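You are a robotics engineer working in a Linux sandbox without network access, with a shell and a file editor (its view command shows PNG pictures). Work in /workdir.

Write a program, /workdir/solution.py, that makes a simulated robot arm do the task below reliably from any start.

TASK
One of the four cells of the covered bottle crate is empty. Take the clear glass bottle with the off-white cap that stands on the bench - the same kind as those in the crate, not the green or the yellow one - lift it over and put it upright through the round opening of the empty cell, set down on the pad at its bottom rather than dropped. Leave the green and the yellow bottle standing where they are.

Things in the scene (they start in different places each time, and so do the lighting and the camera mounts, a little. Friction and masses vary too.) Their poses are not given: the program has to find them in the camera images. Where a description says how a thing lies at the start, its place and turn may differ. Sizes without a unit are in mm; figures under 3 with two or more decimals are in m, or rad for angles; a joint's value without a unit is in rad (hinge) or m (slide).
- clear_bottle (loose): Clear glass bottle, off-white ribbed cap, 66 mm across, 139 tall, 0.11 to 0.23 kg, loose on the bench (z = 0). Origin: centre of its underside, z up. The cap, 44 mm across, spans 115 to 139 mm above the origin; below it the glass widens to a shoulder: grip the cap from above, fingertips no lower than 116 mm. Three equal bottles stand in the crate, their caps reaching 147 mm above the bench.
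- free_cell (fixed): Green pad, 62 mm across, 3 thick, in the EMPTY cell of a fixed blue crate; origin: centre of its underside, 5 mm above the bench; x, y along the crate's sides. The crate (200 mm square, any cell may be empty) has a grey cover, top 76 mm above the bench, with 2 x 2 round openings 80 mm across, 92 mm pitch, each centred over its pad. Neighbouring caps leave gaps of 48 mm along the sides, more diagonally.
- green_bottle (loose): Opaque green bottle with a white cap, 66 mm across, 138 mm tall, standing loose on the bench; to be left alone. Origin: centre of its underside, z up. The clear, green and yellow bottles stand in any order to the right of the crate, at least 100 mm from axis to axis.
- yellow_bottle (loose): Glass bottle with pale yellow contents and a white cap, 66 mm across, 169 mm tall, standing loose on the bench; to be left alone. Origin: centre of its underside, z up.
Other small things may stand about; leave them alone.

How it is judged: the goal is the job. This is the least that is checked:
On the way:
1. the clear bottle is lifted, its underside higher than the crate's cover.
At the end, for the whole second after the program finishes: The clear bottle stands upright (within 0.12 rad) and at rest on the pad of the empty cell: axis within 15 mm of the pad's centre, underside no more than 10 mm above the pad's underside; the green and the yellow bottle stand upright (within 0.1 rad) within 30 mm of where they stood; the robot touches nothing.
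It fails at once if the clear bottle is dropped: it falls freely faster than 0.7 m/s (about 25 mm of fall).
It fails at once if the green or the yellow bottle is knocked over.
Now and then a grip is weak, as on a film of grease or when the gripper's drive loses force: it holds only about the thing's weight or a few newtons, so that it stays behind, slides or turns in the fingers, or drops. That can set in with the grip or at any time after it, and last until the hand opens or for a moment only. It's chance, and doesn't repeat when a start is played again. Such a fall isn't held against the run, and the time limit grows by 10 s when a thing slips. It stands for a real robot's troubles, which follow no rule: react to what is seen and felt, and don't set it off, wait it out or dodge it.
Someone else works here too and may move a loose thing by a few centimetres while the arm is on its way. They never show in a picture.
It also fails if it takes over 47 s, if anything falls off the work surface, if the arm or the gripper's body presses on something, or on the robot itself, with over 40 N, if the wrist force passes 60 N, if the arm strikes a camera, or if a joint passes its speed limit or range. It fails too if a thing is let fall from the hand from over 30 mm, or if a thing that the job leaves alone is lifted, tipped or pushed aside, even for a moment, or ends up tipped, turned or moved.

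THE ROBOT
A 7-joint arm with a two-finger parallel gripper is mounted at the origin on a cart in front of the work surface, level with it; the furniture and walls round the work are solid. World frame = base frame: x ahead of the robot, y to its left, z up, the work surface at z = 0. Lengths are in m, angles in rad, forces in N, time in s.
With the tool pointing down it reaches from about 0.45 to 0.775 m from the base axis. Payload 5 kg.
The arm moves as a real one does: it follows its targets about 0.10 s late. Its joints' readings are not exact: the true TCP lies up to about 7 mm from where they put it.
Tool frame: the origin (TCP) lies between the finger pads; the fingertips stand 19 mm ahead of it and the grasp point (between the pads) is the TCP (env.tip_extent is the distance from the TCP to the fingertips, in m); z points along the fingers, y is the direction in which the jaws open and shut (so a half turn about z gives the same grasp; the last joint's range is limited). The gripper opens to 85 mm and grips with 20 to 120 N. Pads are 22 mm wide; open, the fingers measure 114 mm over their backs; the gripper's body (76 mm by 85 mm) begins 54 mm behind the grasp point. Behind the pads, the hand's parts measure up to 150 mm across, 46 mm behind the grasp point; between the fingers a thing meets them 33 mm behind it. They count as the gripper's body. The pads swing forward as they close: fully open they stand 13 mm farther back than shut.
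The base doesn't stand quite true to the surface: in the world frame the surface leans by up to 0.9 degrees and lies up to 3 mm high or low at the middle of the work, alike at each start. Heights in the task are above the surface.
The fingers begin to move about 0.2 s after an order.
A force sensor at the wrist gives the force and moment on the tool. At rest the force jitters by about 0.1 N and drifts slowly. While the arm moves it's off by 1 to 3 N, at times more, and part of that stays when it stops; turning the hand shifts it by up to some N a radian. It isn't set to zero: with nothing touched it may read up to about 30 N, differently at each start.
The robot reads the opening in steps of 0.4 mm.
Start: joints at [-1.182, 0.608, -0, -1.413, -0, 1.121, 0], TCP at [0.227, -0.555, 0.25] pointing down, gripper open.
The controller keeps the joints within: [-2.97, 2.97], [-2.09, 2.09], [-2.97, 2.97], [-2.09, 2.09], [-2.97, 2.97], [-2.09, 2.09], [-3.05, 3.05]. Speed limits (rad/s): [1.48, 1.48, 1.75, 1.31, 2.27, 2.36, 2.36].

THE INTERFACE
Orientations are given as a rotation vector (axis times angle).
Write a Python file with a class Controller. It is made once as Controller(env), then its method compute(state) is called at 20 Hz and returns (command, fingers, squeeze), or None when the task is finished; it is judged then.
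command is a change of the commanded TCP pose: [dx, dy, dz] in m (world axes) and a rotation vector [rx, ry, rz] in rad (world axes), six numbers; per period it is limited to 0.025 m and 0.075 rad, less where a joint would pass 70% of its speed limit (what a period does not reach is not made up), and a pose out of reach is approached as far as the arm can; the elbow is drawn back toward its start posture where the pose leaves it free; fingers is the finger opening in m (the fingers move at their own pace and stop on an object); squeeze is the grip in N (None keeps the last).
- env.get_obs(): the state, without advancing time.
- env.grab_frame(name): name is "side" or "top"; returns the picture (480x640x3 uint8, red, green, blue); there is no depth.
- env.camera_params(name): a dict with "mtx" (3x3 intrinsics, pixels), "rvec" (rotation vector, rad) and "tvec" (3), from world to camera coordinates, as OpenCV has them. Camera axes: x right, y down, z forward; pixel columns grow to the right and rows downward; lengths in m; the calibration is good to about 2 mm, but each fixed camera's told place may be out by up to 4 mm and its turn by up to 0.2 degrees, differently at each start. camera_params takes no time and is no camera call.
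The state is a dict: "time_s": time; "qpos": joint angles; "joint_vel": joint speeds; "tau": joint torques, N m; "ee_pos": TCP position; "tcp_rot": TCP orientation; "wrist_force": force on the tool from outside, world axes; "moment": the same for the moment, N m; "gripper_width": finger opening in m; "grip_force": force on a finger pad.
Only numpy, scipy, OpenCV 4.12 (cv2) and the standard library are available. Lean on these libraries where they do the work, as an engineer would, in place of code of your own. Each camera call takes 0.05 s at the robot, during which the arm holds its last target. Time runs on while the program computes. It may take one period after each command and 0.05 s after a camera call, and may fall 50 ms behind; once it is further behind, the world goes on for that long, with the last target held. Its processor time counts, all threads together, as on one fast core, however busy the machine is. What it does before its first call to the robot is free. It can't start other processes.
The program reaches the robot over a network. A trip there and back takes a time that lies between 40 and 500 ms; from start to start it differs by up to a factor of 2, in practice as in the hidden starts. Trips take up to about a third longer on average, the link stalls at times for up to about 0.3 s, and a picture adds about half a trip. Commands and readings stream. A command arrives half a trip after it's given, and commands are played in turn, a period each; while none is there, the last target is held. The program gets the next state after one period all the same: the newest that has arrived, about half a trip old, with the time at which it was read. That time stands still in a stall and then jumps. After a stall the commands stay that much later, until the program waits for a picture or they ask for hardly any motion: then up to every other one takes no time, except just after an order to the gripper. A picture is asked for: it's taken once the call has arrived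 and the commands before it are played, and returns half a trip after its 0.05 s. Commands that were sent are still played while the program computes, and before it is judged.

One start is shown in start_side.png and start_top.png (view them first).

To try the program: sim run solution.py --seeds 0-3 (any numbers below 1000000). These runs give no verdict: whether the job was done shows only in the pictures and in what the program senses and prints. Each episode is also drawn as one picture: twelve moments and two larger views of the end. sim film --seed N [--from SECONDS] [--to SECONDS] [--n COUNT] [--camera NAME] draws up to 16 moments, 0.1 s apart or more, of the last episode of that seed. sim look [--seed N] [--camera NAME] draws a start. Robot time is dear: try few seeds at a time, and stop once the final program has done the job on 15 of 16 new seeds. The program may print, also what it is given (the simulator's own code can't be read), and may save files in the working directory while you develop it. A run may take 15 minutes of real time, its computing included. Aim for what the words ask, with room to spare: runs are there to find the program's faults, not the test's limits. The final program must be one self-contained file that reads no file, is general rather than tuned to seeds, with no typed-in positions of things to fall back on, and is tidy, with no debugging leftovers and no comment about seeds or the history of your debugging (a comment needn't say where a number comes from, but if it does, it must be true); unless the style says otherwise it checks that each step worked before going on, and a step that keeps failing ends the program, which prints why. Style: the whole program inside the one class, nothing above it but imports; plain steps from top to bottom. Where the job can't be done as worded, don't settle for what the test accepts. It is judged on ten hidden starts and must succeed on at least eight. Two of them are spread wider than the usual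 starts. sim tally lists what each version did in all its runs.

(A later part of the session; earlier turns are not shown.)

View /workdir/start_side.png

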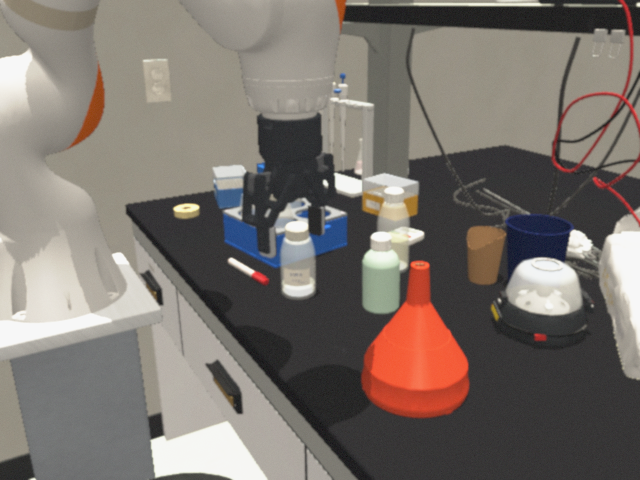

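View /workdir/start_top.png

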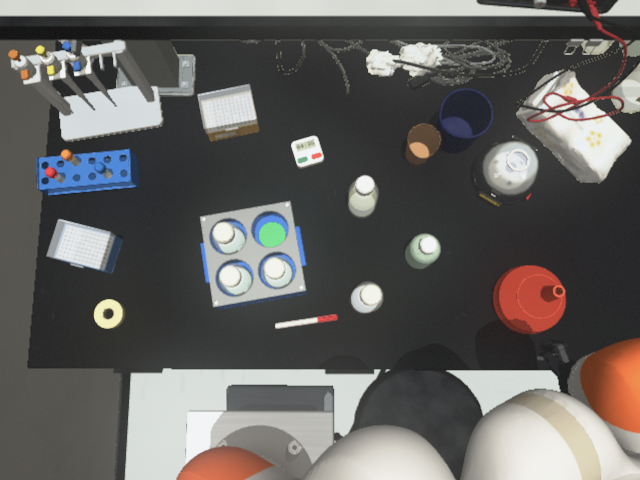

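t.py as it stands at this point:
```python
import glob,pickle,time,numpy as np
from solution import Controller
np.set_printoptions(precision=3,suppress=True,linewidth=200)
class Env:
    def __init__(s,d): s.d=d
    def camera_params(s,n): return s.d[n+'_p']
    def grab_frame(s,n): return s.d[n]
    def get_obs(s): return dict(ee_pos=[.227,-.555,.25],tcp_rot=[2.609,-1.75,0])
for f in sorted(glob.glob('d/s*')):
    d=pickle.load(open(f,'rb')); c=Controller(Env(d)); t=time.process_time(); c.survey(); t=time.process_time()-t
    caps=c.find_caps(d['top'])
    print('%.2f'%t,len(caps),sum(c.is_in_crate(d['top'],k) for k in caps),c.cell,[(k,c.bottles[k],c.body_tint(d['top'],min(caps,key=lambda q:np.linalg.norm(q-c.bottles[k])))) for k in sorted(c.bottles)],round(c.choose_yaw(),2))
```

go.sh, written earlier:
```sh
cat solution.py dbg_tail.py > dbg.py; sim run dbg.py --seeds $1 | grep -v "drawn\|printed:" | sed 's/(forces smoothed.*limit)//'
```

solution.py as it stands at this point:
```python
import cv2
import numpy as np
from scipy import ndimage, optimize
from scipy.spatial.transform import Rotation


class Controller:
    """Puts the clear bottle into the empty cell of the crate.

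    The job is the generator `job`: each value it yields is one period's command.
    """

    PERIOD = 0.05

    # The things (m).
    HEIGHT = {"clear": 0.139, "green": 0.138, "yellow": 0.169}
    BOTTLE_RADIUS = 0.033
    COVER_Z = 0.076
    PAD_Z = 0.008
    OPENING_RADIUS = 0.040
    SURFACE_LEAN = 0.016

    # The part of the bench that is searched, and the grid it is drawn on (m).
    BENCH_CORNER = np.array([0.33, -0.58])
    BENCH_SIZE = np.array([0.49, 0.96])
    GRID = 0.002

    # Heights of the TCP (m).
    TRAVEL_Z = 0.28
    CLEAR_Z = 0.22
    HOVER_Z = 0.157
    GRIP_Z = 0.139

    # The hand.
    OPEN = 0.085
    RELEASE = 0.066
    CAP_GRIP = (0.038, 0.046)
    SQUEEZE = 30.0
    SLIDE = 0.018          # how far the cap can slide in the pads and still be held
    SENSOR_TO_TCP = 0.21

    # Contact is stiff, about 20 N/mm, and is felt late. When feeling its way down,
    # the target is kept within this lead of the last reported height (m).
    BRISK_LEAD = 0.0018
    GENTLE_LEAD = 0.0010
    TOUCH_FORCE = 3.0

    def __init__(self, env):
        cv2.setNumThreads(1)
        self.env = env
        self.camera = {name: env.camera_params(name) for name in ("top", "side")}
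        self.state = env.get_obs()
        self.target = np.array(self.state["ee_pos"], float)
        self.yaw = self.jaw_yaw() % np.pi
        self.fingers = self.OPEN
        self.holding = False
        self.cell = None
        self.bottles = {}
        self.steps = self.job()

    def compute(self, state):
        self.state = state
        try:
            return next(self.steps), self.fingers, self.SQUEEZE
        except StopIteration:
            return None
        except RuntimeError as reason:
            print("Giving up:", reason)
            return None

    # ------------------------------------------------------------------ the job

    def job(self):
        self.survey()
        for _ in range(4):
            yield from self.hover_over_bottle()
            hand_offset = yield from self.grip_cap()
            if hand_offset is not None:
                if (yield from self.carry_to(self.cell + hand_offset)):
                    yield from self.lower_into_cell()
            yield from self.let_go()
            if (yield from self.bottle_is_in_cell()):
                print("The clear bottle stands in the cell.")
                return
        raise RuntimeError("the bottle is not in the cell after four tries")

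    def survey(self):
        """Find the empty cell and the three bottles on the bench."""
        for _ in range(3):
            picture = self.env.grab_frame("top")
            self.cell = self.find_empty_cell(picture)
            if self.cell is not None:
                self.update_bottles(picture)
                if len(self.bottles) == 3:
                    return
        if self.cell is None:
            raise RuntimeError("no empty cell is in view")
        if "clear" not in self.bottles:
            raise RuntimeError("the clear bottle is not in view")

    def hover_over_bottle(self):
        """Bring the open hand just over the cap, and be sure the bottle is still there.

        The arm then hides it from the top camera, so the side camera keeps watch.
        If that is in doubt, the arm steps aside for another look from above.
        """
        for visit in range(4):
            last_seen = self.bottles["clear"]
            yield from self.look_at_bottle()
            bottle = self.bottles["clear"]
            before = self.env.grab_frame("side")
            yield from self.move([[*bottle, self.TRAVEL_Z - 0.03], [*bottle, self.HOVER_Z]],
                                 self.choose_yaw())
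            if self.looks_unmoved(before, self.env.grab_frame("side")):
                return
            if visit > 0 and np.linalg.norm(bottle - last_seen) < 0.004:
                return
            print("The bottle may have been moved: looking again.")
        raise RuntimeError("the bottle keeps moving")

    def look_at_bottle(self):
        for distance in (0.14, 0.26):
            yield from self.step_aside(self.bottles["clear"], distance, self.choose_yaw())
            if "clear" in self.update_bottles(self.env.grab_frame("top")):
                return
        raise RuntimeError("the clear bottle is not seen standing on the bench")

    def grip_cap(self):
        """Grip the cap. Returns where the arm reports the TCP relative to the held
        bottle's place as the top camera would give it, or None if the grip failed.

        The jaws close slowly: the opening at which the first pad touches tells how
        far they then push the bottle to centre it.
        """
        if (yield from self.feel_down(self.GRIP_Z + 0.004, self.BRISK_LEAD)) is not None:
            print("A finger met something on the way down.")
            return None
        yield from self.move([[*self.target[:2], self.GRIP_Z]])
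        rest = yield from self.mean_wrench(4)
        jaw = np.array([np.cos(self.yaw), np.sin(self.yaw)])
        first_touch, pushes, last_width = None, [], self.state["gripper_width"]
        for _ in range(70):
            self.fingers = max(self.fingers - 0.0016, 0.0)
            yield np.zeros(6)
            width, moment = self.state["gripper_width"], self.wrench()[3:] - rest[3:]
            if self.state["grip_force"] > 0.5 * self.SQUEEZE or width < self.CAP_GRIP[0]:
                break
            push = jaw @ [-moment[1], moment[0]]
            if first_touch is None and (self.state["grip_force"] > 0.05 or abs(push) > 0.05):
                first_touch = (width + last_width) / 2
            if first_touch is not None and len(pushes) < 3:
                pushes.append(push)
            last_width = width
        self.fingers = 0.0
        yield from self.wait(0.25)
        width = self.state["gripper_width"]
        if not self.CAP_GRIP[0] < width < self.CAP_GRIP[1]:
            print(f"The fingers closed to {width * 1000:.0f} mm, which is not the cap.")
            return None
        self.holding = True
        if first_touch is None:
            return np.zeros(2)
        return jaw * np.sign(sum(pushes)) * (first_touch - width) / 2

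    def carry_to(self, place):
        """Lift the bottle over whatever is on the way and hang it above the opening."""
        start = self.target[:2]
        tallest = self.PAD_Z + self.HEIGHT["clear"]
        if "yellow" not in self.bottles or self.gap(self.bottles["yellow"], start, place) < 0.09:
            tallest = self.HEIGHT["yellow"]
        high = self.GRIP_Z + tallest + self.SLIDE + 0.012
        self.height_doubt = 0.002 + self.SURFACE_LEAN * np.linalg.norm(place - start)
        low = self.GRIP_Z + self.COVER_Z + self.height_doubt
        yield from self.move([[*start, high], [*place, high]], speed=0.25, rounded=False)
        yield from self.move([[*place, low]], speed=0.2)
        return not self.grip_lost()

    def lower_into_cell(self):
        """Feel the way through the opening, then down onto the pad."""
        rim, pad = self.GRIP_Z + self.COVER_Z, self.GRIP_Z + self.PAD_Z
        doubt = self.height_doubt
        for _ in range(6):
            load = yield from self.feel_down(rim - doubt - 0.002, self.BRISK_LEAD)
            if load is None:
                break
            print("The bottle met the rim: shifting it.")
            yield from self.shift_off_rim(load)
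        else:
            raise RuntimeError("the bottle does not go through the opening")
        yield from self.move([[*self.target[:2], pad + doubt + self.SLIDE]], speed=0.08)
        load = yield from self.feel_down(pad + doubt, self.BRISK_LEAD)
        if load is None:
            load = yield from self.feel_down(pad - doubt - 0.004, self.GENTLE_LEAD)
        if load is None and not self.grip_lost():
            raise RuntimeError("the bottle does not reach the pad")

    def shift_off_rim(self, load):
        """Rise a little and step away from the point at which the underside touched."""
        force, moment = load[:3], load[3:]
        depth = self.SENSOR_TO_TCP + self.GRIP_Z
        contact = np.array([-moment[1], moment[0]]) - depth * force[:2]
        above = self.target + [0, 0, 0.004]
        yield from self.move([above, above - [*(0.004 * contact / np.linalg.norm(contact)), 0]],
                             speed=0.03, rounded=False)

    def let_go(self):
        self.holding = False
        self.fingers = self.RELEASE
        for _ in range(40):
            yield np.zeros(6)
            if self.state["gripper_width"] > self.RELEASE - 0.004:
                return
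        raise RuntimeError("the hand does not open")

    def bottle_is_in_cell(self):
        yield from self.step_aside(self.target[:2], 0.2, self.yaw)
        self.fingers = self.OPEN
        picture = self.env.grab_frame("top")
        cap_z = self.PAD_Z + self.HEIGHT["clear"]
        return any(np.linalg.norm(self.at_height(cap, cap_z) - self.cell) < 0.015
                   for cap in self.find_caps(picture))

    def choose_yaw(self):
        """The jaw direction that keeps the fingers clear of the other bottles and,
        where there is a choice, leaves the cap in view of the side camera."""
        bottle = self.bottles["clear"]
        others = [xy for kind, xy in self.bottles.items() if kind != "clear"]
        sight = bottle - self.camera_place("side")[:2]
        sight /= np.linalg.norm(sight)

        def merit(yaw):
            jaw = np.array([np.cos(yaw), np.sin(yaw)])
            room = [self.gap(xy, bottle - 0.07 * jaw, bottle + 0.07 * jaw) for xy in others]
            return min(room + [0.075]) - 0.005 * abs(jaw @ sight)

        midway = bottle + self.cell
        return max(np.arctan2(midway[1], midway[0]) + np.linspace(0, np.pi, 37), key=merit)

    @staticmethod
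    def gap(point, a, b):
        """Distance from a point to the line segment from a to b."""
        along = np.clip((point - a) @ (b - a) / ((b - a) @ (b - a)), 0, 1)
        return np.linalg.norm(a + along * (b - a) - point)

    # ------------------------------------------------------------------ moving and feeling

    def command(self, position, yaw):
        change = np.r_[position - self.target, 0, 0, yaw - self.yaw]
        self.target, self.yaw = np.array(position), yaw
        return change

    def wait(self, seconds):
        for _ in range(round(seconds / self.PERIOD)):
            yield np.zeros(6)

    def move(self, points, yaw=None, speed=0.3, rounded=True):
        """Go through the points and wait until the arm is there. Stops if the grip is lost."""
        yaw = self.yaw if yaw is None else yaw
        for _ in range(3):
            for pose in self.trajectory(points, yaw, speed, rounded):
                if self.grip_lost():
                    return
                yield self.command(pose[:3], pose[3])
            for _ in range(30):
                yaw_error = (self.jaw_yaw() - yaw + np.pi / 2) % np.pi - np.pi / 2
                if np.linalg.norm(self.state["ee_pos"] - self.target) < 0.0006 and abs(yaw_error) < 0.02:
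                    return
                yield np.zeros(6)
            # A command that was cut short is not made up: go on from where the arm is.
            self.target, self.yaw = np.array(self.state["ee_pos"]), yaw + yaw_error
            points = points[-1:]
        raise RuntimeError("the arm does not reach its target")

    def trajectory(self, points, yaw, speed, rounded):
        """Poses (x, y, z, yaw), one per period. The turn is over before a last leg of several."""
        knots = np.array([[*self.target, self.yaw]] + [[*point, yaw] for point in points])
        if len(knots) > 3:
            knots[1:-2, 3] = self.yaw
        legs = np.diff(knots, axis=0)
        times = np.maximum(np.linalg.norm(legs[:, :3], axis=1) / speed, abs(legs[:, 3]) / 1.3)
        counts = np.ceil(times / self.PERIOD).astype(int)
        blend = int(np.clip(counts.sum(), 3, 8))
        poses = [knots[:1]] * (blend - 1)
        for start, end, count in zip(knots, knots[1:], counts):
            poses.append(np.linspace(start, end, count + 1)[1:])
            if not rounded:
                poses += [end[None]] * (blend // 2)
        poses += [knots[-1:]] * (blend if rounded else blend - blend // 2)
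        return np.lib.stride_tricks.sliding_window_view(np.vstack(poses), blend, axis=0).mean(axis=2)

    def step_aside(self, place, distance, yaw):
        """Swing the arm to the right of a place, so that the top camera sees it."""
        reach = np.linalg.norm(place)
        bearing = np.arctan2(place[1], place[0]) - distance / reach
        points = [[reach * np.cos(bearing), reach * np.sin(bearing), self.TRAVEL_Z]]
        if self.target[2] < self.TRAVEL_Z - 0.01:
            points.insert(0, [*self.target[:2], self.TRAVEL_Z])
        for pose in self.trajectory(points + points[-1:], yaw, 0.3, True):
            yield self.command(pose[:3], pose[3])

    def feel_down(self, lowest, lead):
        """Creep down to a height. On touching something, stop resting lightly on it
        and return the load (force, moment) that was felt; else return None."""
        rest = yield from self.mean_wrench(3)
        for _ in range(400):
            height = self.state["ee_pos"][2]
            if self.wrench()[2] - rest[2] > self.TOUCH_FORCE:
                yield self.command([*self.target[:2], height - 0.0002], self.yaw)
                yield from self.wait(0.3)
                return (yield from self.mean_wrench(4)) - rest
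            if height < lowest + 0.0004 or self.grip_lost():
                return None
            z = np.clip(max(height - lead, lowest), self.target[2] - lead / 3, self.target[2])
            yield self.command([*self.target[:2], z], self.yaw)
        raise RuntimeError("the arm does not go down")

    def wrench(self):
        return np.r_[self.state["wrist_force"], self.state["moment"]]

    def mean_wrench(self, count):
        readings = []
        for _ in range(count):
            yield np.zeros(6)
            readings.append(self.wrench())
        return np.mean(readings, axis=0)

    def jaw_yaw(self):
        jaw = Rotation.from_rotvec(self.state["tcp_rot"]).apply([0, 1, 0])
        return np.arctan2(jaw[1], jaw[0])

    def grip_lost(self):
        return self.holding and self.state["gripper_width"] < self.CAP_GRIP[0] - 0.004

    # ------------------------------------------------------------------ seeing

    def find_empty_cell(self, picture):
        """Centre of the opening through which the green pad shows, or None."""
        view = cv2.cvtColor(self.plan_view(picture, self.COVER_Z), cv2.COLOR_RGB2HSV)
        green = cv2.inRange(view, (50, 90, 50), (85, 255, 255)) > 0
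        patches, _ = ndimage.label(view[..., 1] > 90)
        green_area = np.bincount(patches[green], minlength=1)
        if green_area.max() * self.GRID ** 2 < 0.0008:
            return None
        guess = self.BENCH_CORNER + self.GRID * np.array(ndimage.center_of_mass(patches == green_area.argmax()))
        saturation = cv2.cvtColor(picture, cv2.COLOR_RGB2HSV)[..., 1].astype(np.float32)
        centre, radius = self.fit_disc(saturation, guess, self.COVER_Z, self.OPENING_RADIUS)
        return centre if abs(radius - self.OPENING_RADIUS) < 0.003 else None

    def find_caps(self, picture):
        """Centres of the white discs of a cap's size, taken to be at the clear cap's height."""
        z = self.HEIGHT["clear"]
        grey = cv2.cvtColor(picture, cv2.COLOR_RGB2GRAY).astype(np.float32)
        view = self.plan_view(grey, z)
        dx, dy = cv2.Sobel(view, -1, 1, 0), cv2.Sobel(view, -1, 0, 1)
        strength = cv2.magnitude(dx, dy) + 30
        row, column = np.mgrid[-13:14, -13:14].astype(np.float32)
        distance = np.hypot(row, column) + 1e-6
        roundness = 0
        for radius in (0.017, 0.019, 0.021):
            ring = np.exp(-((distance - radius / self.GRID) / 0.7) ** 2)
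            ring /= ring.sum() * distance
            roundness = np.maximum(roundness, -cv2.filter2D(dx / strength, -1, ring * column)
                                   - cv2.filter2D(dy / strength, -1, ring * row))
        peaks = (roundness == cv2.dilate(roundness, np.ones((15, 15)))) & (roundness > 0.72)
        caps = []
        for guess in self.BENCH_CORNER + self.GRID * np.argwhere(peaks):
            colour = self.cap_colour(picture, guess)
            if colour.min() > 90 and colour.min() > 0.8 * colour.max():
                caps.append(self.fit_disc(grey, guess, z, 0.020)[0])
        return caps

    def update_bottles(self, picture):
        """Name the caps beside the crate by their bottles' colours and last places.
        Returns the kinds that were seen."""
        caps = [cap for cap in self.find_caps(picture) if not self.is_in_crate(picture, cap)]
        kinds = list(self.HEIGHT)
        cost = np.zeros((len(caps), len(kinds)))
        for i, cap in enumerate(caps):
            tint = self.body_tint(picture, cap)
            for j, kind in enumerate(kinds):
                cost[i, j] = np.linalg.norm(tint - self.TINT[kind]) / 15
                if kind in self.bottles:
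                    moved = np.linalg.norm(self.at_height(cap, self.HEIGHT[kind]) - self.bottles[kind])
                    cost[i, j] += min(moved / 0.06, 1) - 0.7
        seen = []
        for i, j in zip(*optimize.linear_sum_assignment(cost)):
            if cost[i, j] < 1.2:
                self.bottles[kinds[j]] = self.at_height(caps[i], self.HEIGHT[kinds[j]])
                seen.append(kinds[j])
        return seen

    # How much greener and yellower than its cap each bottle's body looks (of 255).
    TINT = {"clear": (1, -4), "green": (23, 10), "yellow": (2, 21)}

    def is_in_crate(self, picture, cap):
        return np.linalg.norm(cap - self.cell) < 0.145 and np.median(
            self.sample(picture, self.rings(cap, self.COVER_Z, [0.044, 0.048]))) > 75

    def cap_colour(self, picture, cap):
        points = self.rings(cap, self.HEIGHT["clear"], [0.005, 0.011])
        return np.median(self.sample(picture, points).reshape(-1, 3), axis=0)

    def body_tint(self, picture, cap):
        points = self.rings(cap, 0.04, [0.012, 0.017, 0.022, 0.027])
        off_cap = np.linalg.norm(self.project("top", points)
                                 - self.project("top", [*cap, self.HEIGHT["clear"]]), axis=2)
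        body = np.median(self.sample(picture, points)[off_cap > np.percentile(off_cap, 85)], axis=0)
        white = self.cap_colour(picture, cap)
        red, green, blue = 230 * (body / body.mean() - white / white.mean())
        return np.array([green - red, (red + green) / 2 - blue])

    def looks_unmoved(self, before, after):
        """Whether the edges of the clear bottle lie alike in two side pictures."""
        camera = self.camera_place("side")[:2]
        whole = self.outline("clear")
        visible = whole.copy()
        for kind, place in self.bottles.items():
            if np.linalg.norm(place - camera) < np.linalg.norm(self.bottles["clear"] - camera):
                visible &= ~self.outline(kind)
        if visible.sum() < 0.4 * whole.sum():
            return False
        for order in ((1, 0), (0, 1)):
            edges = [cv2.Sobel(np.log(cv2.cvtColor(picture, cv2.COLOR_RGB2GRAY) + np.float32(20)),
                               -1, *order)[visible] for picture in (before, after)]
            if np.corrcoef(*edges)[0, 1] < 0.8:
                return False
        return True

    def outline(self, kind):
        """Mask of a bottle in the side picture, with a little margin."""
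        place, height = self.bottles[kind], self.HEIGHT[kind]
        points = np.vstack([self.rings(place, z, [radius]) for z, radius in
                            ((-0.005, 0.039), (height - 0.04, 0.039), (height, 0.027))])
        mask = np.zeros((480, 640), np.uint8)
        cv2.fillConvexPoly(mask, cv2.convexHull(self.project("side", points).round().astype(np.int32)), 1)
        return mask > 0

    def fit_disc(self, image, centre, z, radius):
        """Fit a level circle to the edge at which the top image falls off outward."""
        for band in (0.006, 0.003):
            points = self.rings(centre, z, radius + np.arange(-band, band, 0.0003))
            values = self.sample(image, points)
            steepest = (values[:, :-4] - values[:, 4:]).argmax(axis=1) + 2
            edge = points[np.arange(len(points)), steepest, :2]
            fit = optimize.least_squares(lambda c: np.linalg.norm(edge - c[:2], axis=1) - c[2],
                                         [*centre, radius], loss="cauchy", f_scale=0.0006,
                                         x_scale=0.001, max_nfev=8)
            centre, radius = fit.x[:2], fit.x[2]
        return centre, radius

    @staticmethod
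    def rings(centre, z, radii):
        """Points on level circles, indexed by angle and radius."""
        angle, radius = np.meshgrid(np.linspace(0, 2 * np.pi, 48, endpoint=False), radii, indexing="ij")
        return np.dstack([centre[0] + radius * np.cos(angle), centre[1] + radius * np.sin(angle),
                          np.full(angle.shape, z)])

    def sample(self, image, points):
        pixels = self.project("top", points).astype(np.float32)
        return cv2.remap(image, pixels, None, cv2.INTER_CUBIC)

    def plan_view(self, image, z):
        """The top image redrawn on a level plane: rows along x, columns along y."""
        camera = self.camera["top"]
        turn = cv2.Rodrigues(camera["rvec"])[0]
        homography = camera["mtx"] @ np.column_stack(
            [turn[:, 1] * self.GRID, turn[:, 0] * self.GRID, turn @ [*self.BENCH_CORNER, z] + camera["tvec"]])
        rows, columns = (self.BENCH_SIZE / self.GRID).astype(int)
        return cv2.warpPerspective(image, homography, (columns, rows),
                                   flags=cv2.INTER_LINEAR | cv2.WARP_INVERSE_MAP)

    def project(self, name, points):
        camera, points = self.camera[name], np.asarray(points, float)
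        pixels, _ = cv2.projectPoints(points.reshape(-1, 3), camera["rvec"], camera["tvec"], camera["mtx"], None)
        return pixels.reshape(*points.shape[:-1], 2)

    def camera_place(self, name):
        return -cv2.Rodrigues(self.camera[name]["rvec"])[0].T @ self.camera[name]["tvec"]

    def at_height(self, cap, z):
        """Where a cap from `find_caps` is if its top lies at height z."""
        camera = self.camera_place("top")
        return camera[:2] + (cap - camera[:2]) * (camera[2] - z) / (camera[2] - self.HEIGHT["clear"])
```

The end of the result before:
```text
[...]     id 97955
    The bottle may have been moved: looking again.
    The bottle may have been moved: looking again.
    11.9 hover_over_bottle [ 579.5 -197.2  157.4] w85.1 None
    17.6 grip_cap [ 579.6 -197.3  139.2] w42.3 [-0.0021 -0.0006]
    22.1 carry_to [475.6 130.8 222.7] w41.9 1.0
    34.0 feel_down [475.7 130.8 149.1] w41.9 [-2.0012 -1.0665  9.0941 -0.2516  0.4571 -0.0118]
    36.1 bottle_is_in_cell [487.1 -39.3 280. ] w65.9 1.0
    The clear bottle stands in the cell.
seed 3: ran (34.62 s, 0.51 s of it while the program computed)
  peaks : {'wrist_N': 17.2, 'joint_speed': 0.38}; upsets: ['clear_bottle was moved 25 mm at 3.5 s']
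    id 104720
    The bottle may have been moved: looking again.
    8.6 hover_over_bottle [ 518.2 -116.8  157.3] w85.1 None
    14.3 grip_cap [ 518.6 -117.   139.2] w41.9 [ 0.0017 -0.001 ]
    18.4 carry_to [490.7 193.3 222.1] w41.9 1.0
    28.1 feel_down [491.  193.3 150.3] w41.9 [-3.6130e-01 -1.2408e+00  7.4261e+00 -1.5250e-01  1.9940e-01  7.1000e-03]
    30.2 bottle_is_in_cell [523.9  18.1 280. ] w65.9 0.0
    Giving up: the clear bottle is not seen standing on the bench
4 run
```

```bash
cd /workdir; cat > lg.py <<'E'
import pickle,numpy as np,cv2
np.set_printoptions(precision=3,suppress=True,linewidth=200)
def load(i):
    f=open(f'd/r{i}.pkl','rb'); cam=None; fr=[]; st=[]
    while 1:
        try: k,v=pickle.load(f)
        except Exception: break
        if k=='cam': cam=v
        elif k=='fr': fr.append(v)
        else: st.append(v)
    return cam,fr,st
def show(st,a,b,step=1):
    for t,p,f,s in [x for x in st if a<=x[3]['time_s']<=b][::step]:
        print(t[:8],'%.2f'%s['time_s'],(s['ee_pos']*1e3).round(1),'%.1f'%(p[2]*1e3),s['wrist_force'].round(1),s['moment'].round(2),'%.1f %.1f %.1f'%(f*1e3,s['gripper_width']*1e3,s['grip_force']))
E
python3 -c "
from lg import *
R=[]
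for i in (110351,104720):
    c,fr,st=load(i); R.append(np.hstack([f[1][:,:,::-1] for f in fr if f[0]=='top'][-3:]))
c,fr,st=load(97955); R.append(np.hstack([f[1][:,:,::-1] for f in fr if f[0]=='top'][1:4]))
S=[cv2.resize(f[1][120:280,300:460,::-1],None,fx=2,fy=2) for f in fr if f[0]=='side'];R.append(np.hstack(S))
cv2.imwrite('m.png',np.vstack(R))
c,fr,st=load(110351); show(st,4.3,9.4,2); show(st,14.6,24.7,8)
"
```

View /workdir/m.png

```text
feel_dow 4.33 [ 488.2 -466.2  157.3] 157.0 [ 0.2 -1.2 -1.9] [-0.03  0.03 -0.03] 85.0 85.1 0.0
feel_dow 4.67 [ 488.4 -466.2  157. ] 157.0 [ 0.2 -1.2 -1.7] [-0.02  0.01 -0.02] 85.0 85.1 0.0
feel_dow 4.76 [ 488.3 -466.3  157. ] 155.8 [ 0.3 -1.2 -1.8] [-0.02  0.   -0.01] 85.0 85.1 0.0
feel_dow 4.87 [ 488.3 -466.3  157. ] 155.2 [ 0.3 -1.2 -1.6] [-0.03  0.01 -0.02] 85.0 85.1 0.0
feel_dow 4.97 [ 488.3 -466.3  156.4] 154.6 [ 0.1 -1.5 -1.6] [-0.03  0.01 -0.02] 85.0 85.1 0.0
feel_dow 5.06 [ 488.3 -466.3  155.5] 153.7 [ 0.  -1.1 -1.8] [-0.02  0.02 -0.01] 85.0 85.1 0.0
feel_dow 5.17 [ 488.3 -466.3  155. ] 153.2 [ 0.2 -1.2 -1.5] [-0.02  0.02 -0.02] 85.0 85.1 0.0
feel_dow 5.27 [ 488.3 -466.3  154.2] 152.4 [ 0.4 -1.  -1.9] [-0.03  0.01 -0.01] 85.0 85.1 0.0
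feel_dow 5.37 [ 488.3 -466.3  153.5] 151.7 [ 0.2 -1.2 -1.6] [-0.02  0.03 -0.02] 85.0 85.1 0.0
feel_dow 5.47 [ 488.3 -466.3  152.9] 151.1 [ 0.2 -1.2 -1.5] [-0.01  0.02 -0.02] 85.0 85.1 0.0
feel_dow 5.57 [ 488.3 -466.3  152.1] 150.3 [ 0.7 -1.  -1.3] [-0.01  0.02 -0.02] 85.0 85.1 0.0
feel_dow 5.67 [ 488.3 -466.3  151.5] 149.7 [ 0.2 -1.3 -1.6] [-0.02  0.01 -0.03] 85.0 85.1 0.0
feel_dow 5.76 [ 488.3 -466.3  150.8] 149.0 [ 0.1 -1.1 -1.7] [-0.01  0.02 -0.01] 85.0 85.1 0.0
feel_dow 5.87 [ 488.3 -466.3  150.1] 148.3 [ 0.4 -1.2 -1.5] [-0.03  0.02 -0.02] 85.0 85.1 0.0
feel_dow 5.97 [ 488.3 -466.3  149.4] 147.6 [-0.1 -1.2 -1.8] [-0.03  0.02 -0.02] 85.0 85.1 0.0
feel_dow 6.07 [ 488.3 -466.3  148.7] 146.9 [ 0.4 -1.4 -1.4] [-0.02  0.02 -0.02] 85.0 85.1 0.0
feel_dow 6.17 [ 488.3 -466.3  148. ] 146.2 [ 0.3 -1.3 -1.8] [-0.02  0.02 -0.03] 85.0 85.1 0.0
feel_dow 6.27 [ 488.3 -466.3  147.4] 145.6 [ 0.1 -1.1 -1.5] [-0.02  0.02 -0.02] 85.0 85.1 0.0
feel_dow 6.37 [ 488.3 -466.3  146.7] 144.9 [ 0.  -1.2 -1.9] [-0.03  0.02 -0.01] 85.0 85.1 0.0
feel_dow 6.47 [ 488.3 -466.3  146. ] 144.2 [ 0.2 -1.1 -1.8] [-0.01  0.01 -0.03] 85.0 85.1 0.0
feel_dow 6.57 [ 488.3 -466.3  145.4] 143.6 [ 0.2 -1.  -1.6] [-0.03  0.02 -0.02] 85.0 85.1 0.0
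feel_dow 6.66 [ 488.3 -466.3  144.7] 143.0 [ 0.2 -1.3 -1.8] [-0.01  0.01 -0.02] 85.0 85.1 0.0
feel_dow 6.77 [ 488.3 -466.3  144. ] 143.0 [ 0.3 -1.3 -1.5] [-0.02  0.02 -0.01] 85.0 85.1 0.0
grip_cap 6.87 [ 488.3 -466.3  143.3] 141.7 [ 0.5 -1.  -1.8] [-0.02  0.01 -0.02] 85.0 85.1 0.0
grip_cap 6.97 [ 488.3 -466.3  143. ] 139.0 [ 0.3 -1.1 -1.5] [-0.02  0.02 -0.01] 85.0 85.1 0.0
grip_cap 7.07 [ 488.4 -466.3  142.7] 139.0 [ 0.6 -1.3 -1.2] [-0.03  0.01 -0.01] 85.0 85.1 0.0
grip_cap 7.17 [ 488.3 -466.3  140.6] 139.0 [ 0.  -0.8 -1.9] [-0.02  0.02 -0.02] 85.0 85.1 0.0
grip_cap 7.27 [ 488.3 -466.2  139.2] 139.0 [ 0.3 -1.4 -2. ] [-0.02  0.   -0.02] 85.0 85.1 0.0
grip_cap 7.37 [ 488.3 -466.3  139. ] 139.0 [ 0.1 -1.3 -1.6] [-0.02  0.02 -0.01] 85.0 85.1 0.0
grip_cap 7.47 [ 488.3 -466.3  139. ] 139.0 [ 0.3 -1.3 -1.5] [-0.02  0.03 -0.02] 83.4 85.1 0.0
grip_cap 7.56 [ 488.3 -466.3  139. ] 139.0 [ 0.3 -1.3 -1.7] [-0.02  0.01 -0.02] 80.2 85.1 0.0
grip_cap 7.67 [ 488.3 -466.3  139. ] 139.0 [ 0.2 -1.3 -1.6] [-0.03  0.02 -0.02] 77.0 85.1 0.0
grip_cap 7.77 [ 488.3 -466.3  139. ] 139.0 [ 0.2 -1.2 -1.6] [-0.02  0.02 -0.03] 73.8 85.1 0.0
grip_cap 7.87 [ 488.3 -466.3  139. ] 139.0 [ 0.2 -1.2 -1.6] [-0.    0.01 -0.03] 70.6 81.9 0.0
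grip_cap 7.97 [ 488.3 -466.3  139. ] 139.0 [ 0.3 -1.3 -1.7] [-0.02  0.02 -0.03] 67.4 78.8 0.0
grip_cap 8.07 [ 488.3 -466.3  139. ] 139.0 [ 0.2 -1.1 -1.7] [-0.02  0.01 -0.02] 64.2 75.7 0.0
grip_cap 8.17 [ 488.3 -466.3  139. ] 139.0 [ 0.3 -1.2 -1.7] [-0.03  0.   -0.02] 61.0 72.5 0.0
grip_cap 8.27 [ 488.3 -466.3  139. ] 139.0 [ 0.2 -1.3 -1.8] [-0.03  0.03 -0.02] 57.8 69.4 0.0
grip_cap 8.37 [ 488.3 -466.3  139. ] 139.0 [ 0.2 -1.3 -1.6] [-0.03  0.01 -0.01] 54.6 65.9 0.0
grip_cap 8.47 [ 488.3 -466.3  139. ] 139.0 [ 0.3 -1.3 -1.7] [-0.02  0.03 -0.02] 51.4 62.7 0.0
grip_cap 8.57 [ 488.4 -466.3  139. ] 139.0 [ 0.5 -1.5 -1.3] [-0.09 -0.09 -0.01] 48.2 59.6 0.3
grip_cap 8.67 [ 488.4 -466.3  139. ] 139.0 [ 0.5 -1.5 -1.2] [-0.12 -0.09 -0.01] 45.0 56.4 0.3
grip_cap 8.77 [ 488.4 -466.3  139. ] 139.0 [ 0.7 -1.7 -1.2] [-0.1  -0.09 -0.  ] 41.8 53.3 0.3
grip_cap 8.87 [ 488.4 -466.3  139. ] 139.0 [ 0.6 -1.6 -1.1] [-0.11 -0.08 -0.02] 38.6 50.2 0.3
grip_cap 8.97 [ 488.4 -466.3  139. ] 139.0 [ 0.6 -1.6 -1.1] [-0.1  -0.09 -0.02] 35.4 46.6 0.3
grip_cap 9.06 [ 488.4 -466.3  139. ] 139.0 [ 0.7 -1.7 -1.3] [-0.12 -0.09 -0.01] 32.2 43.9 0.3
grip_cap 9.17 [ 488.4 -466.4  139.2] 139.0 [ 0.1 -1.8  3.3] [-0.03  0.16 -0.02] 0.0 41.9 29.5
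grip_cap 9.27 [ 488.4 -466.4  139.2] 139.0 [ 0.3 -1.6  3.5] [-0.04  0.14 -0.  ] 0.0 41.9 29.5
carry_to 9.37 [ 488.4 -466.4  139.2] 140.6 [ 0.2 -1.7  3.5] [-0.03  0.15 -0.02] 0.0 41.9 29.5
feel_dow 14.62 [612.8 133.4 226.9] 226.8 [ 0.4 -1.  -4.1] [ 0.01 -0.   -0.01] 0.0 41.6 30.2
feel_dow 15.02 [612.9 133.4 226.2] 224.4 [ 0.3 -1.6 -3.6] [-0.01  0.01 -0.03] 0.0 41.6 30.2
feel_dow 15.42 [612.9 133.4 223.1] 221.3 [ 0.5 -1.4 -3.6] [-0.01 -0.   -0.01] 0.0 41.6 30.2
feel_dow 15.82 [612.9 133.4 220.6] 218.8 [ 0.3 -1.2 -4. ] [-0.    0.   -0.03] 0.0 41.6 30.2
feel_dow 16.22 [612.9 133.4 217.9] 216.1 [-0.  -1.4 -3.9] [ 0.    0.   -0.01] 0.0 41.6 30.2
feel_dow 16.62 [612.9 133.4 215.4] 213.6 [ 0.5 -1.1 -3.7] [-0.01  0.   -0.02] 0.0 41.6 30.2
feel_dow 17.02 [612.9 133.4 212.8] 211.0 [ 0.4 -1.2 -3.8] [-0.01 -0.   -0.03] 0.0 41.6 30.2
feel_dow 17.42 [612.9 133.4 210.3] 208.5 [ 0.2 -1.3 -4. ] [-0.01  0.   -0.01] 0.0 41.6 30.2
feel_dow 17.82 [612.9 133.4 207.7] 205.9 [ 0.3 -1.1 -4. ] [-0.01 -0.   -0.02] 0.0 41.6 30.2
feel_dow 18.22 [612.9 133.4 205.2] 203.4 [ 0.5 -1.2 -3.5] [-0.   -0.01 -0.01] 0.0 41.6 30.2
feel_dow 18.62 [612.9 133.4 202.6] 201.2 [ 0.4 -1.  -3.8] [-0.    0.   -0.03] 0.0 41.6 30.2
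lower_in 19.02 [612.9 133.4 200.9] 193.7 [ 0.3 -1.3 -3.5] [-0.01  0.01 -0.02] 0.0 41.6 30.2
lower_in 19.41 [612.9 133.4 185. ] 176.8 [ 0.5 -1.7 -4.1] [ 0.    0.   -0.01] 0.0 41.6 30.2
feel_dow 19.81 [612.9 133.4 176.7] 176.2 [ 0.3 -1.4 -3.7] [-0.01  0.01 -0.01] 0.0 41.6 30.2
feel_dow 20.22 [612.9 133.4 174.9] 173.1 [ 0.1 -0.9 -3.7] [-0.01  0.   -0.03] 0.0 41.6 30.2
feel_dow 20.62 [612.9 133.4 172.1] 170.3 [ 0.1 -1.5 -4. ] [-0.   -0.01 -0.01] 0.0 41.6 30.2
feel_dow 21.02 [612.9 133.4 169.2] 167.4 [ 0.4 -1.2 -3.7] [ 0.01 -0.01 -0.03] 0.0 41.6 30.2
feel_dow 21.42 [612.9 133.4 166.3] 164.5 [ 0.4 -1.1 -3.6] [-0.    0.   -0.02] 0.0 41.6 30.2
feel_dow 21.82 [612.9 133.4 163.4] 161.6 [ 0.5 -1.1 -3.5] [ 0.   -0.01 -0.01] 0.0 41.6 30.2
feel_dow 22.22 [612.9 133.4 160.6] 158.8 [ 0.5 -1.1 -3.7] [ 0.   -0.01 -0.02] 0.0 41.6 30.2
feel_dow 22.61 [612.9 133.4 158.7] 158.1 [ 0.4 -1.2 -3.6] [ 0.   -0.   -0.02] 0.0 41.6 30.2
feel_dow 23.02 [612.9 133.4 157.6] 156.6 [ 0.4 -1.  -3.7] [-0.01 -0.   -0.02] 0.0 41.6 30.2
feel_dow 23.41 [612.9 133.4 155.9] 154.9 [ 0.2 -1.2 -3.6] [-0.01  0.01 -0.01] 0.0 41.6 30.2
feel_dow 23.82 [612.9 133.4 154.2] 153.2 [ 0.4 -1.4 -3.7] [ 0.01  0.   -0.03] 0.0 41.6 30.2
feel_dow 24.22 [613.  133.3 152.8] 152.7 [-0.9 -2.3  6.5] [-0.24  0.38  0.01] 0.0 41.6 31.6
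feel_dow 24.62 [613.  133.4 152.9] 152.7 [-0.8 -2.   3.7] [-0.15  0.37  0.02] 0.0 41.6 31.3
```

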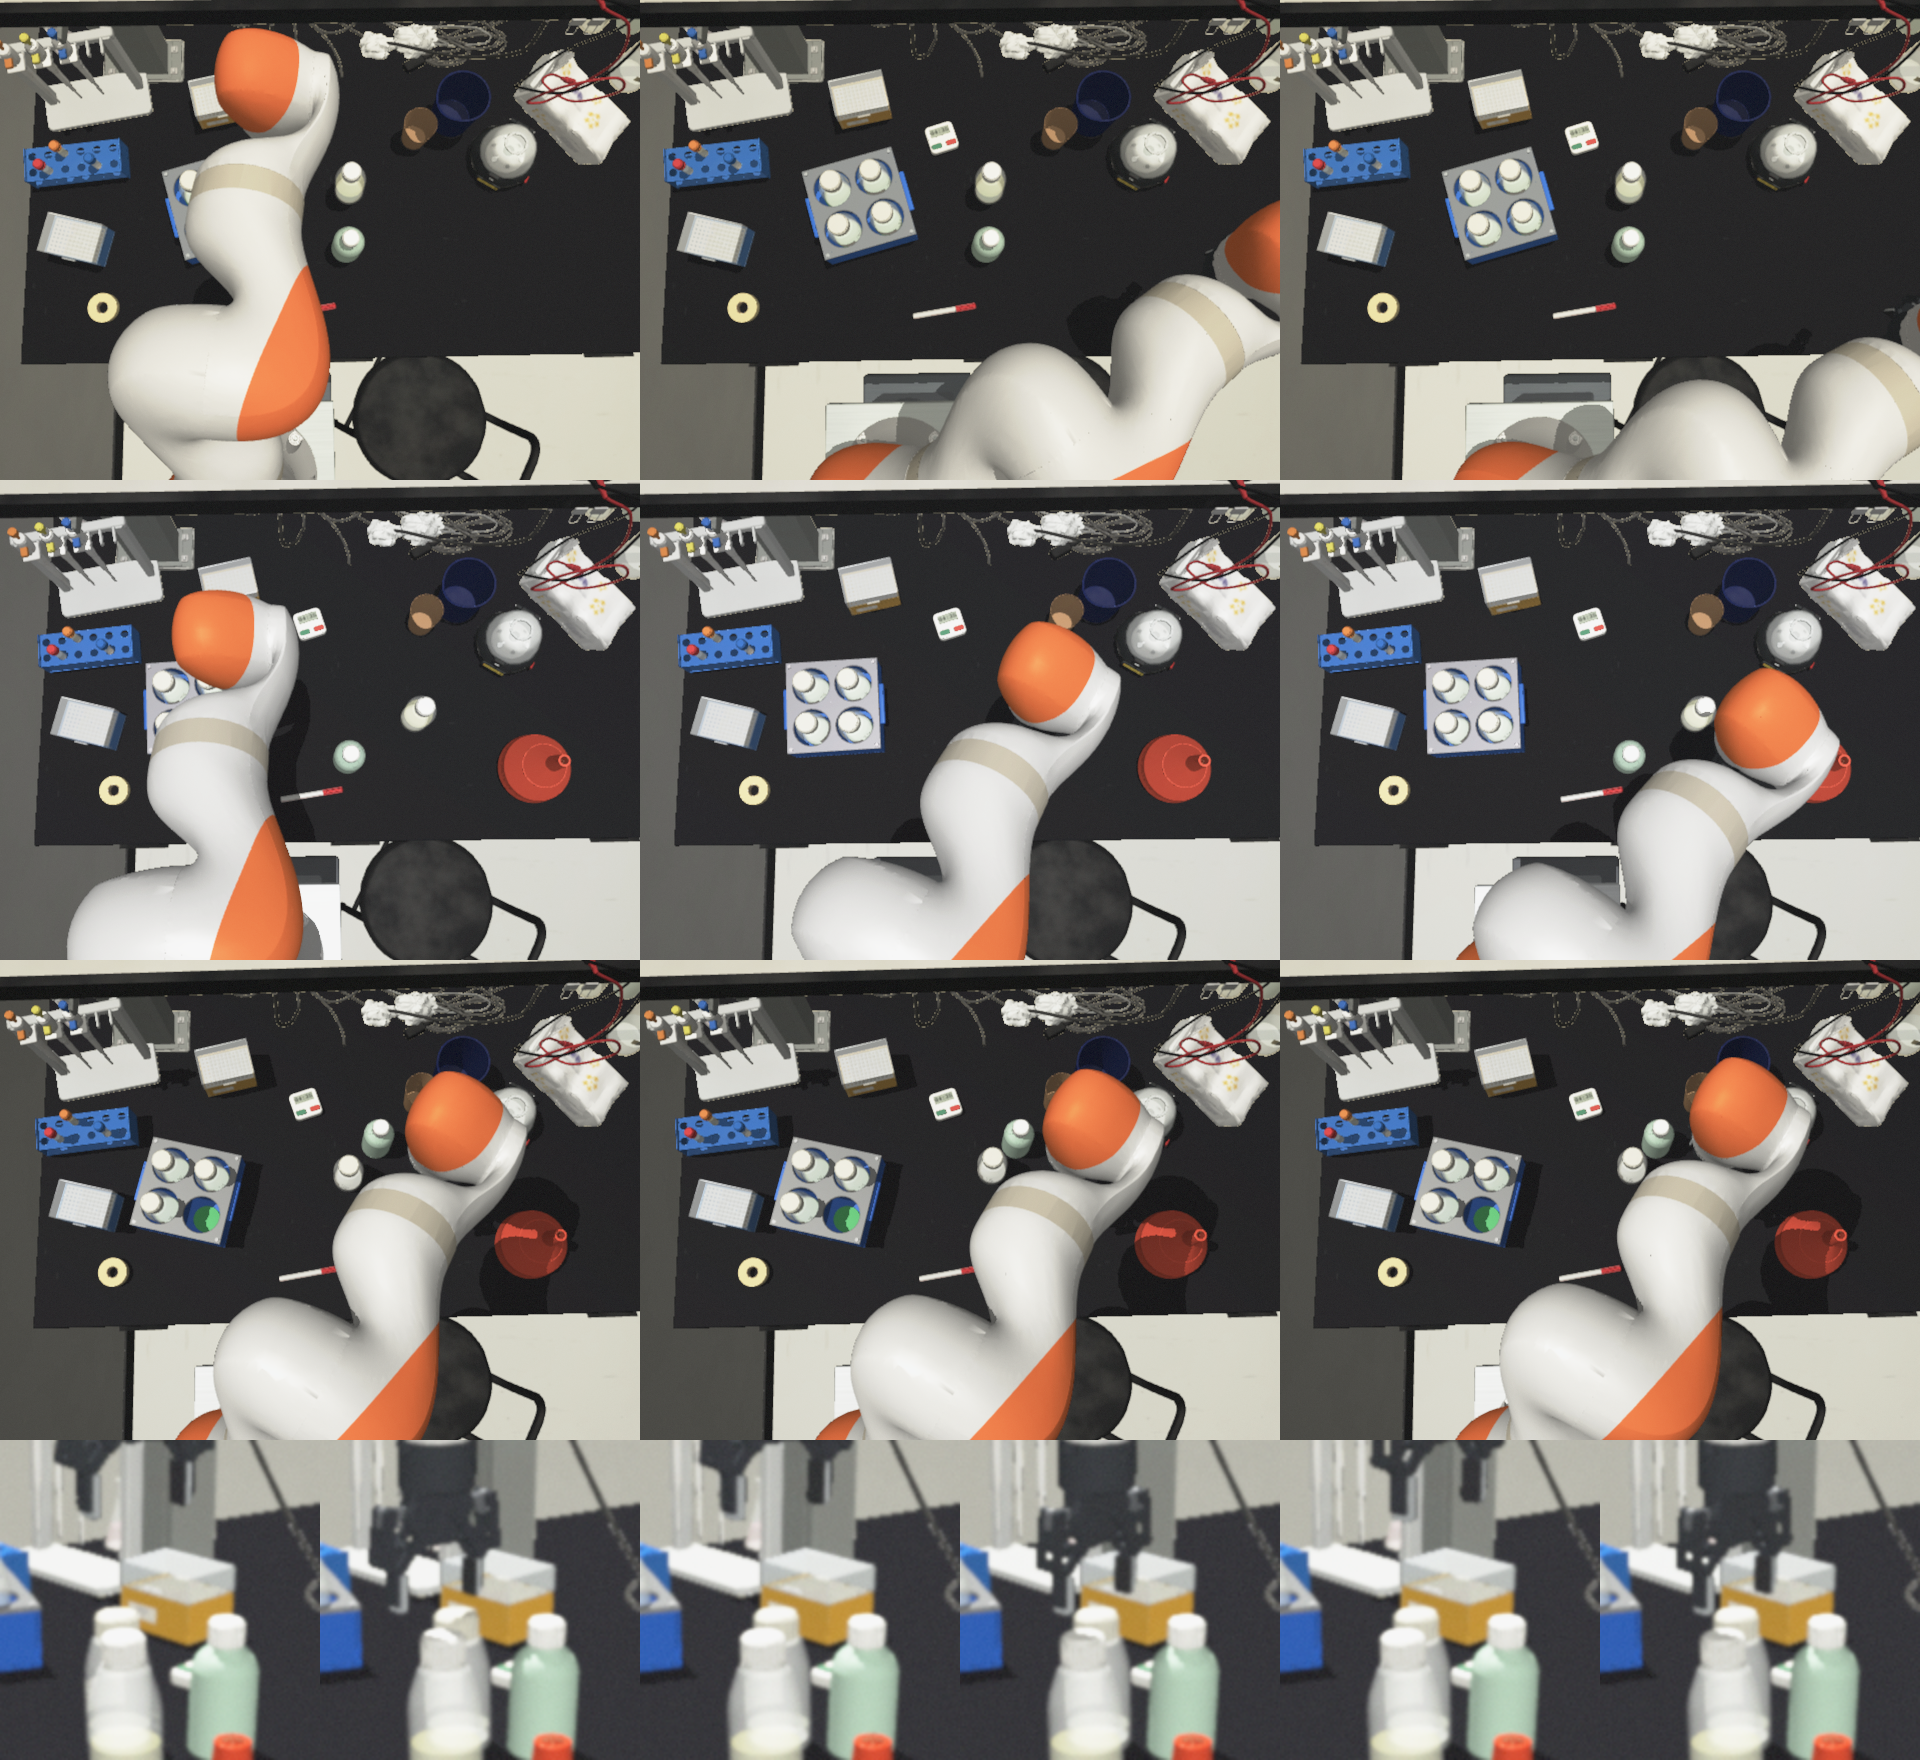

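```bash
cd /workdir; python3 - <<'E'
s=open('solution.py').read()
def R(a,b):
    global s
    assert s.count(a)==1,a
    s=s.replace(a,b)
R("    SURFACE_LEAN = 0.016\n","""    SURFACE_RISE = 0.0095  # of the bench per m of y in the robot's frame, measured by touch
    HEIGHT_DOUBT = 0.004
""")
R("    CLEAR_Z = 0.22\n","")
R("""            if self.looks_unmoved(before, self.env.grab_frame("side")):
                return
            if visit > 0 and np.linalg.norm(bottle - last_seen) < 0.004:
                return
""","""            unmoved = self.looks_unmoved(before, self.env.grab_frame("side"))
            if unmoved:
                return
            if visit > 0 and (unmoved is None or np.linalg.norm(bottle - last_seen) < 0.004):
                return
""")
R("(0.14, 0.26)","(0.125, 0.22)")
R("""        self.height_doubt = 0.002 + self.SURFACE_LEAN * np.linalg.norm(place - start)
        low = self.GRIP_Z + self.COVER_Z + self.height_doubt
""","""        low = self.bench_level() + self.COVER_Z + self.HEIGHT_DOUBT
""")
R("""        rim, pad = self.GRIP_Z + self.COVER_Z, self.GRIP_Z + self.PAD_Z
        doubt = self.height_doubt
""","""        rim, pad = self.bench_level() + self.COVER_Z, self.bench_level() + self.PAD_Z
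        doubt = self.HEIGHT_DOUBT
""")
R("rim - doubt - 0.002","rim - doubt")
R("pad + doubt + self.SLIDE]","pad + self.SLIDE]")
R("pad - doubt - 0.004","pad - 3 * doubt")
R("    def shift_off_rim(","""    def bench_level(self):
        \"\"\"The TCP height at which the held bottle would stand on the bench at the cell.\"\"\"
        return self.GRIP_Z + self.SURFACE_RISE * (self.cell[1] - self.bottles["clear"][1])

    def shift_off_rim(""")
R("self.step_aside(self.target[:2], 0.2, self.yaw)","self.step_aside(self.cell, 0.135, self.yaw)")
R("""        reach = np.linalg.norm(place)
        bearing = np.arctan2(place[1], place[0]) - distance / reach
""","""        at_forearm = self.at_height(place, 0.65)
        bearing = np.arctan2(at_forearm[1], at_forearm[0]) - distance / np.linalg.norm(at_forearm)
        reach = np.linalg.norm(place)
""")
R("Swing the arm to the right of a place, so that the top camera sees it.","Swing the arm out of the top camera's line of sight to a place, to its right.")
R("""            ring = np.exp(-((distance - radius / self.GRID) / 0.7) ** 2)
""","""            ring = np.maximum(1 - abs(distance - radius / self.GRID) / 1.2, 0)
""")
R("""lie alike in two side pictures.\"\"\"""","""lie alike in two side pictures.
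        None if the other bottles hide too much of it.\"\"\"""")
R("""whole.sum():
            return False""","""whole.sum():
            return None""")
open('solution.py','w').write(s)
E
python3 t.py | cut -c1-30; sh go.sh 4-11
```

```text
0.47 6 3 [0.605 0.139] [('clea
0.52 6 3 [0.49  0.011] [('clea
0.41 6 3 [0.555 0.064] [('clea
0.45 6 3 [0.504 0.05 ] [('clea
0.51 6 3 [0.489 0.194] [('clea
0.45 6 3 [0.478 0.131] [('clea
0.34 6 3 [0.44 0.15] [('clear'
0.36 6 3 [0.533 0.031] [('clea
0.36 6 3 [0.542 0.112] [('clea
0.37 6 3 [ 0.563 -0.011] [('cl
0.36 6 3 [0.488 0.148] [('clea
0.54 6 3 [0.496 0.032] [('clea
0.55 6 3 [0.644 0.187] [('clea
0.54 6 3 [0.572 0.082] [('clea
seed 4: stopped at 19.89 s: the force at the wrist passed 60 N (19.89 s, 0.32 s of it while the program computed)
  peaks : {'wrist_N': 63.05, 'joint_speed': 0.42}
    id 106417
    The bottle may have been moved: looking again.
    8.6 hover_over_bottle [ 584.1 -272.8  157.3] w85.1 None
    13.6 grip_cap [ 584.6 -273.   139.3] w42.7 [ 0.009  -0.0033]
    17.9 carry_to [563.7  60.6 222.4] w42.7 1.0
seed 5: stopped at 18.54 s: the force at the wrist passed 60 N (18.54 s, 0.28 s of it while the program computed)
  peaks : {'wrist_N': 60.31, 'joint_speed': 0.45}
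    id 106146
    6.2 hover_over_bottle [ 554.9 -377.3  157.1] w85.1 None
    11.6 grip_cap [ 555.2 -377.5  139.3] w42.3 [ 0.0052 -0.0039]
    16.2 carry_to [509.5  46.5 223.2] w42.3 1.0
seed 6: ran (30.81 s, 0.33 s of it while the program computed)
  peaks : {'wrist_N': 18.93, 'joint_speed': 0.39}
    id 132650
    The bottle may have been moved: looking again.
    8.7 hover_over_bottle [ 555.1 -255.8  157.2] w85.1 None
    14.4 grip_cap [ 555.3 -255.9  139.2] w42.3 [ 0.002  -0.0015]
    18.5 carry_to [535.4  29.9 222.1] w42.3 1.0
    26.9 feel_down [535.6  29.9 149.4] w42.3 [-0.7219 -0.8666  7.9454 -0.112   0.3405  0.0147]
    29.1 bottle_is_in_cell [ 492.8 -195.4  280. ] w65.9 1.0
    The clear bottle stands in the cell.
seed 7: ran (29.33 s, 0.23 s of it while the program computed)
  peaks : {'wrist_N': 13.14, 'joint_speed': 0.45}
    id 127367
    4.9 hover_over_bottle [ 420.5 -418.5  157.5] w85.1 None
    11.1 grip_cap [ 420.7 -418.7  139.2] w41.9 [ 0.0026 -0.0016]
    16.5 carry_to [544.  110.4 224.4] w41.2 1.0
    25.2 feel_down [544.2 110.4 155.2] w41.2 [-3.2760e-01 -2.3990e-01  6.7646e+00 -1.7000e-03  1.9160e-01  1.0000e-02]
    27.6 bottle_is_in_cell [ 533.7 -117.1  280. ] w65.9 1.0
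    The clear bottle stands in the cell.
seed 8: ran (49.48 s, 0.59 s of it while the program computed)
  peaks : {'wrist_N': 24.17, 'joint_speed': 0.66}; upsets: ['clear_bottle was moved 16 mm at 4.6 s']
    id 107767
    The bottle may have been moved: looking again.
    8.9 hover_over_bottle [ 583.3 -278.   157.2] w85.1 None
    15.5 grip_cap [ 583.6 -278.2  139.2] w42.3 [ 0.0042 -0.0032]
    16.1 carry_to [ 583.4 -278.   164.2] w32.1 0.0
    18.3 bottle_is_in_cell [ 480.7 -159.5  280.2] w65.9 0.0
    The bottle may have been moved: looking again.
    26.5 hover_over_bottle [ 584.1 -273.   157.3] w85.1 None
    32.2 grip_cap [ 584.3 -273.1  139.3] w41.6 [ 0.0039 -0.0029]
    36.9 carry_to [444.  146.6 223.3] w41.6 1.0
    45.4 feel_down [444.2 146.7 149.6] w41.6 [-0.6859 -1.0005  9.7137 -0.11    0.2157  0.0151]
    47.7 bottle_is_in_cell [448.2 -95.  280. ] w65.9 1.0
    The clear bottle stands in the cell.
seed 9: ran (30.12 s, 0.28 s of it while the program computed)
  peaks : {'wrist_N': 18.74, 'joint_speed': 0.44}; upsets: ['clear_bottle was moved 22 mm at 4.2 s']
    id 102674
    The bottle may have been moved: looking again.
    8.3 hover_over_bottle [ 416.7 -383.8  157.4] w85.1 None
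    13.9 grip_cap [ 416.9 -384.   139.2] w41.9 [0. 0.]
    18.5 carry_to [562.8 -11.3 222.9] w41.9 1.0
    26.2 feel_down [563.  -11.4 151.1] w41.9 [-1.1036 -0.8337  7.6217 -0.1452  0.3529  0.0138]
    28.4 bottle_is_in_cell [ 514.  -216.9  280. ] w65.9 1.0
    The clear bottle stands in the cell.
seed 10: ran (27.92 s, 0.2 s of it while the program computed)
  peaks : {'wrist_N': 24.65, 'joint_speed': 0.41}
    id 119414
    5.0 hover_over_bottle [485.5 -94.5 157.3] w85.1 None
    11.4 grip_cap [485.7 -94.6 139.2] w41.9 [ 0.0031 -0.0016]
    15.4 carry_to [490.6 146.  221.6] w41.9 1.0
    23.8 feel_down [490.8 146.  149.8] w41.9 [-1.2868 -1.0691  9.9693 -0.1921  0.4444  0.0241]
    26.2 bottle_is_in_cell [ 492.8 -106.4  280. ] w65.9 1.0
    The clear bottle stands in the cell.
seed 11: ran (27.89 s, 0.2 s of it while the program computed)
  peaks : {'wrist_N': 58.16, 'joint_speed': 0.41}
    id 115083
    5.1 hover_over_bottle [ 507.4 -245.4  157.5] w85.1 None
    10.9 grip_cap [ 507.8 -245.5  139.3] w42.7 [ 0.0076 -0.0011]
    15.7 carry_to [651.9 185.5 223.2] w42.3 1.0
    23.7 feel_down [652.1 185.5 152.7] w42.3 [-0.5373 -0.1798  5.7403 -0.0215  0.2526 -0.0095]
    26.1 bottle_is_in_cell [660.4 -85.8 280. ] w65.9 1.0
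    The clear bottle stands in the cell.
8 run
```

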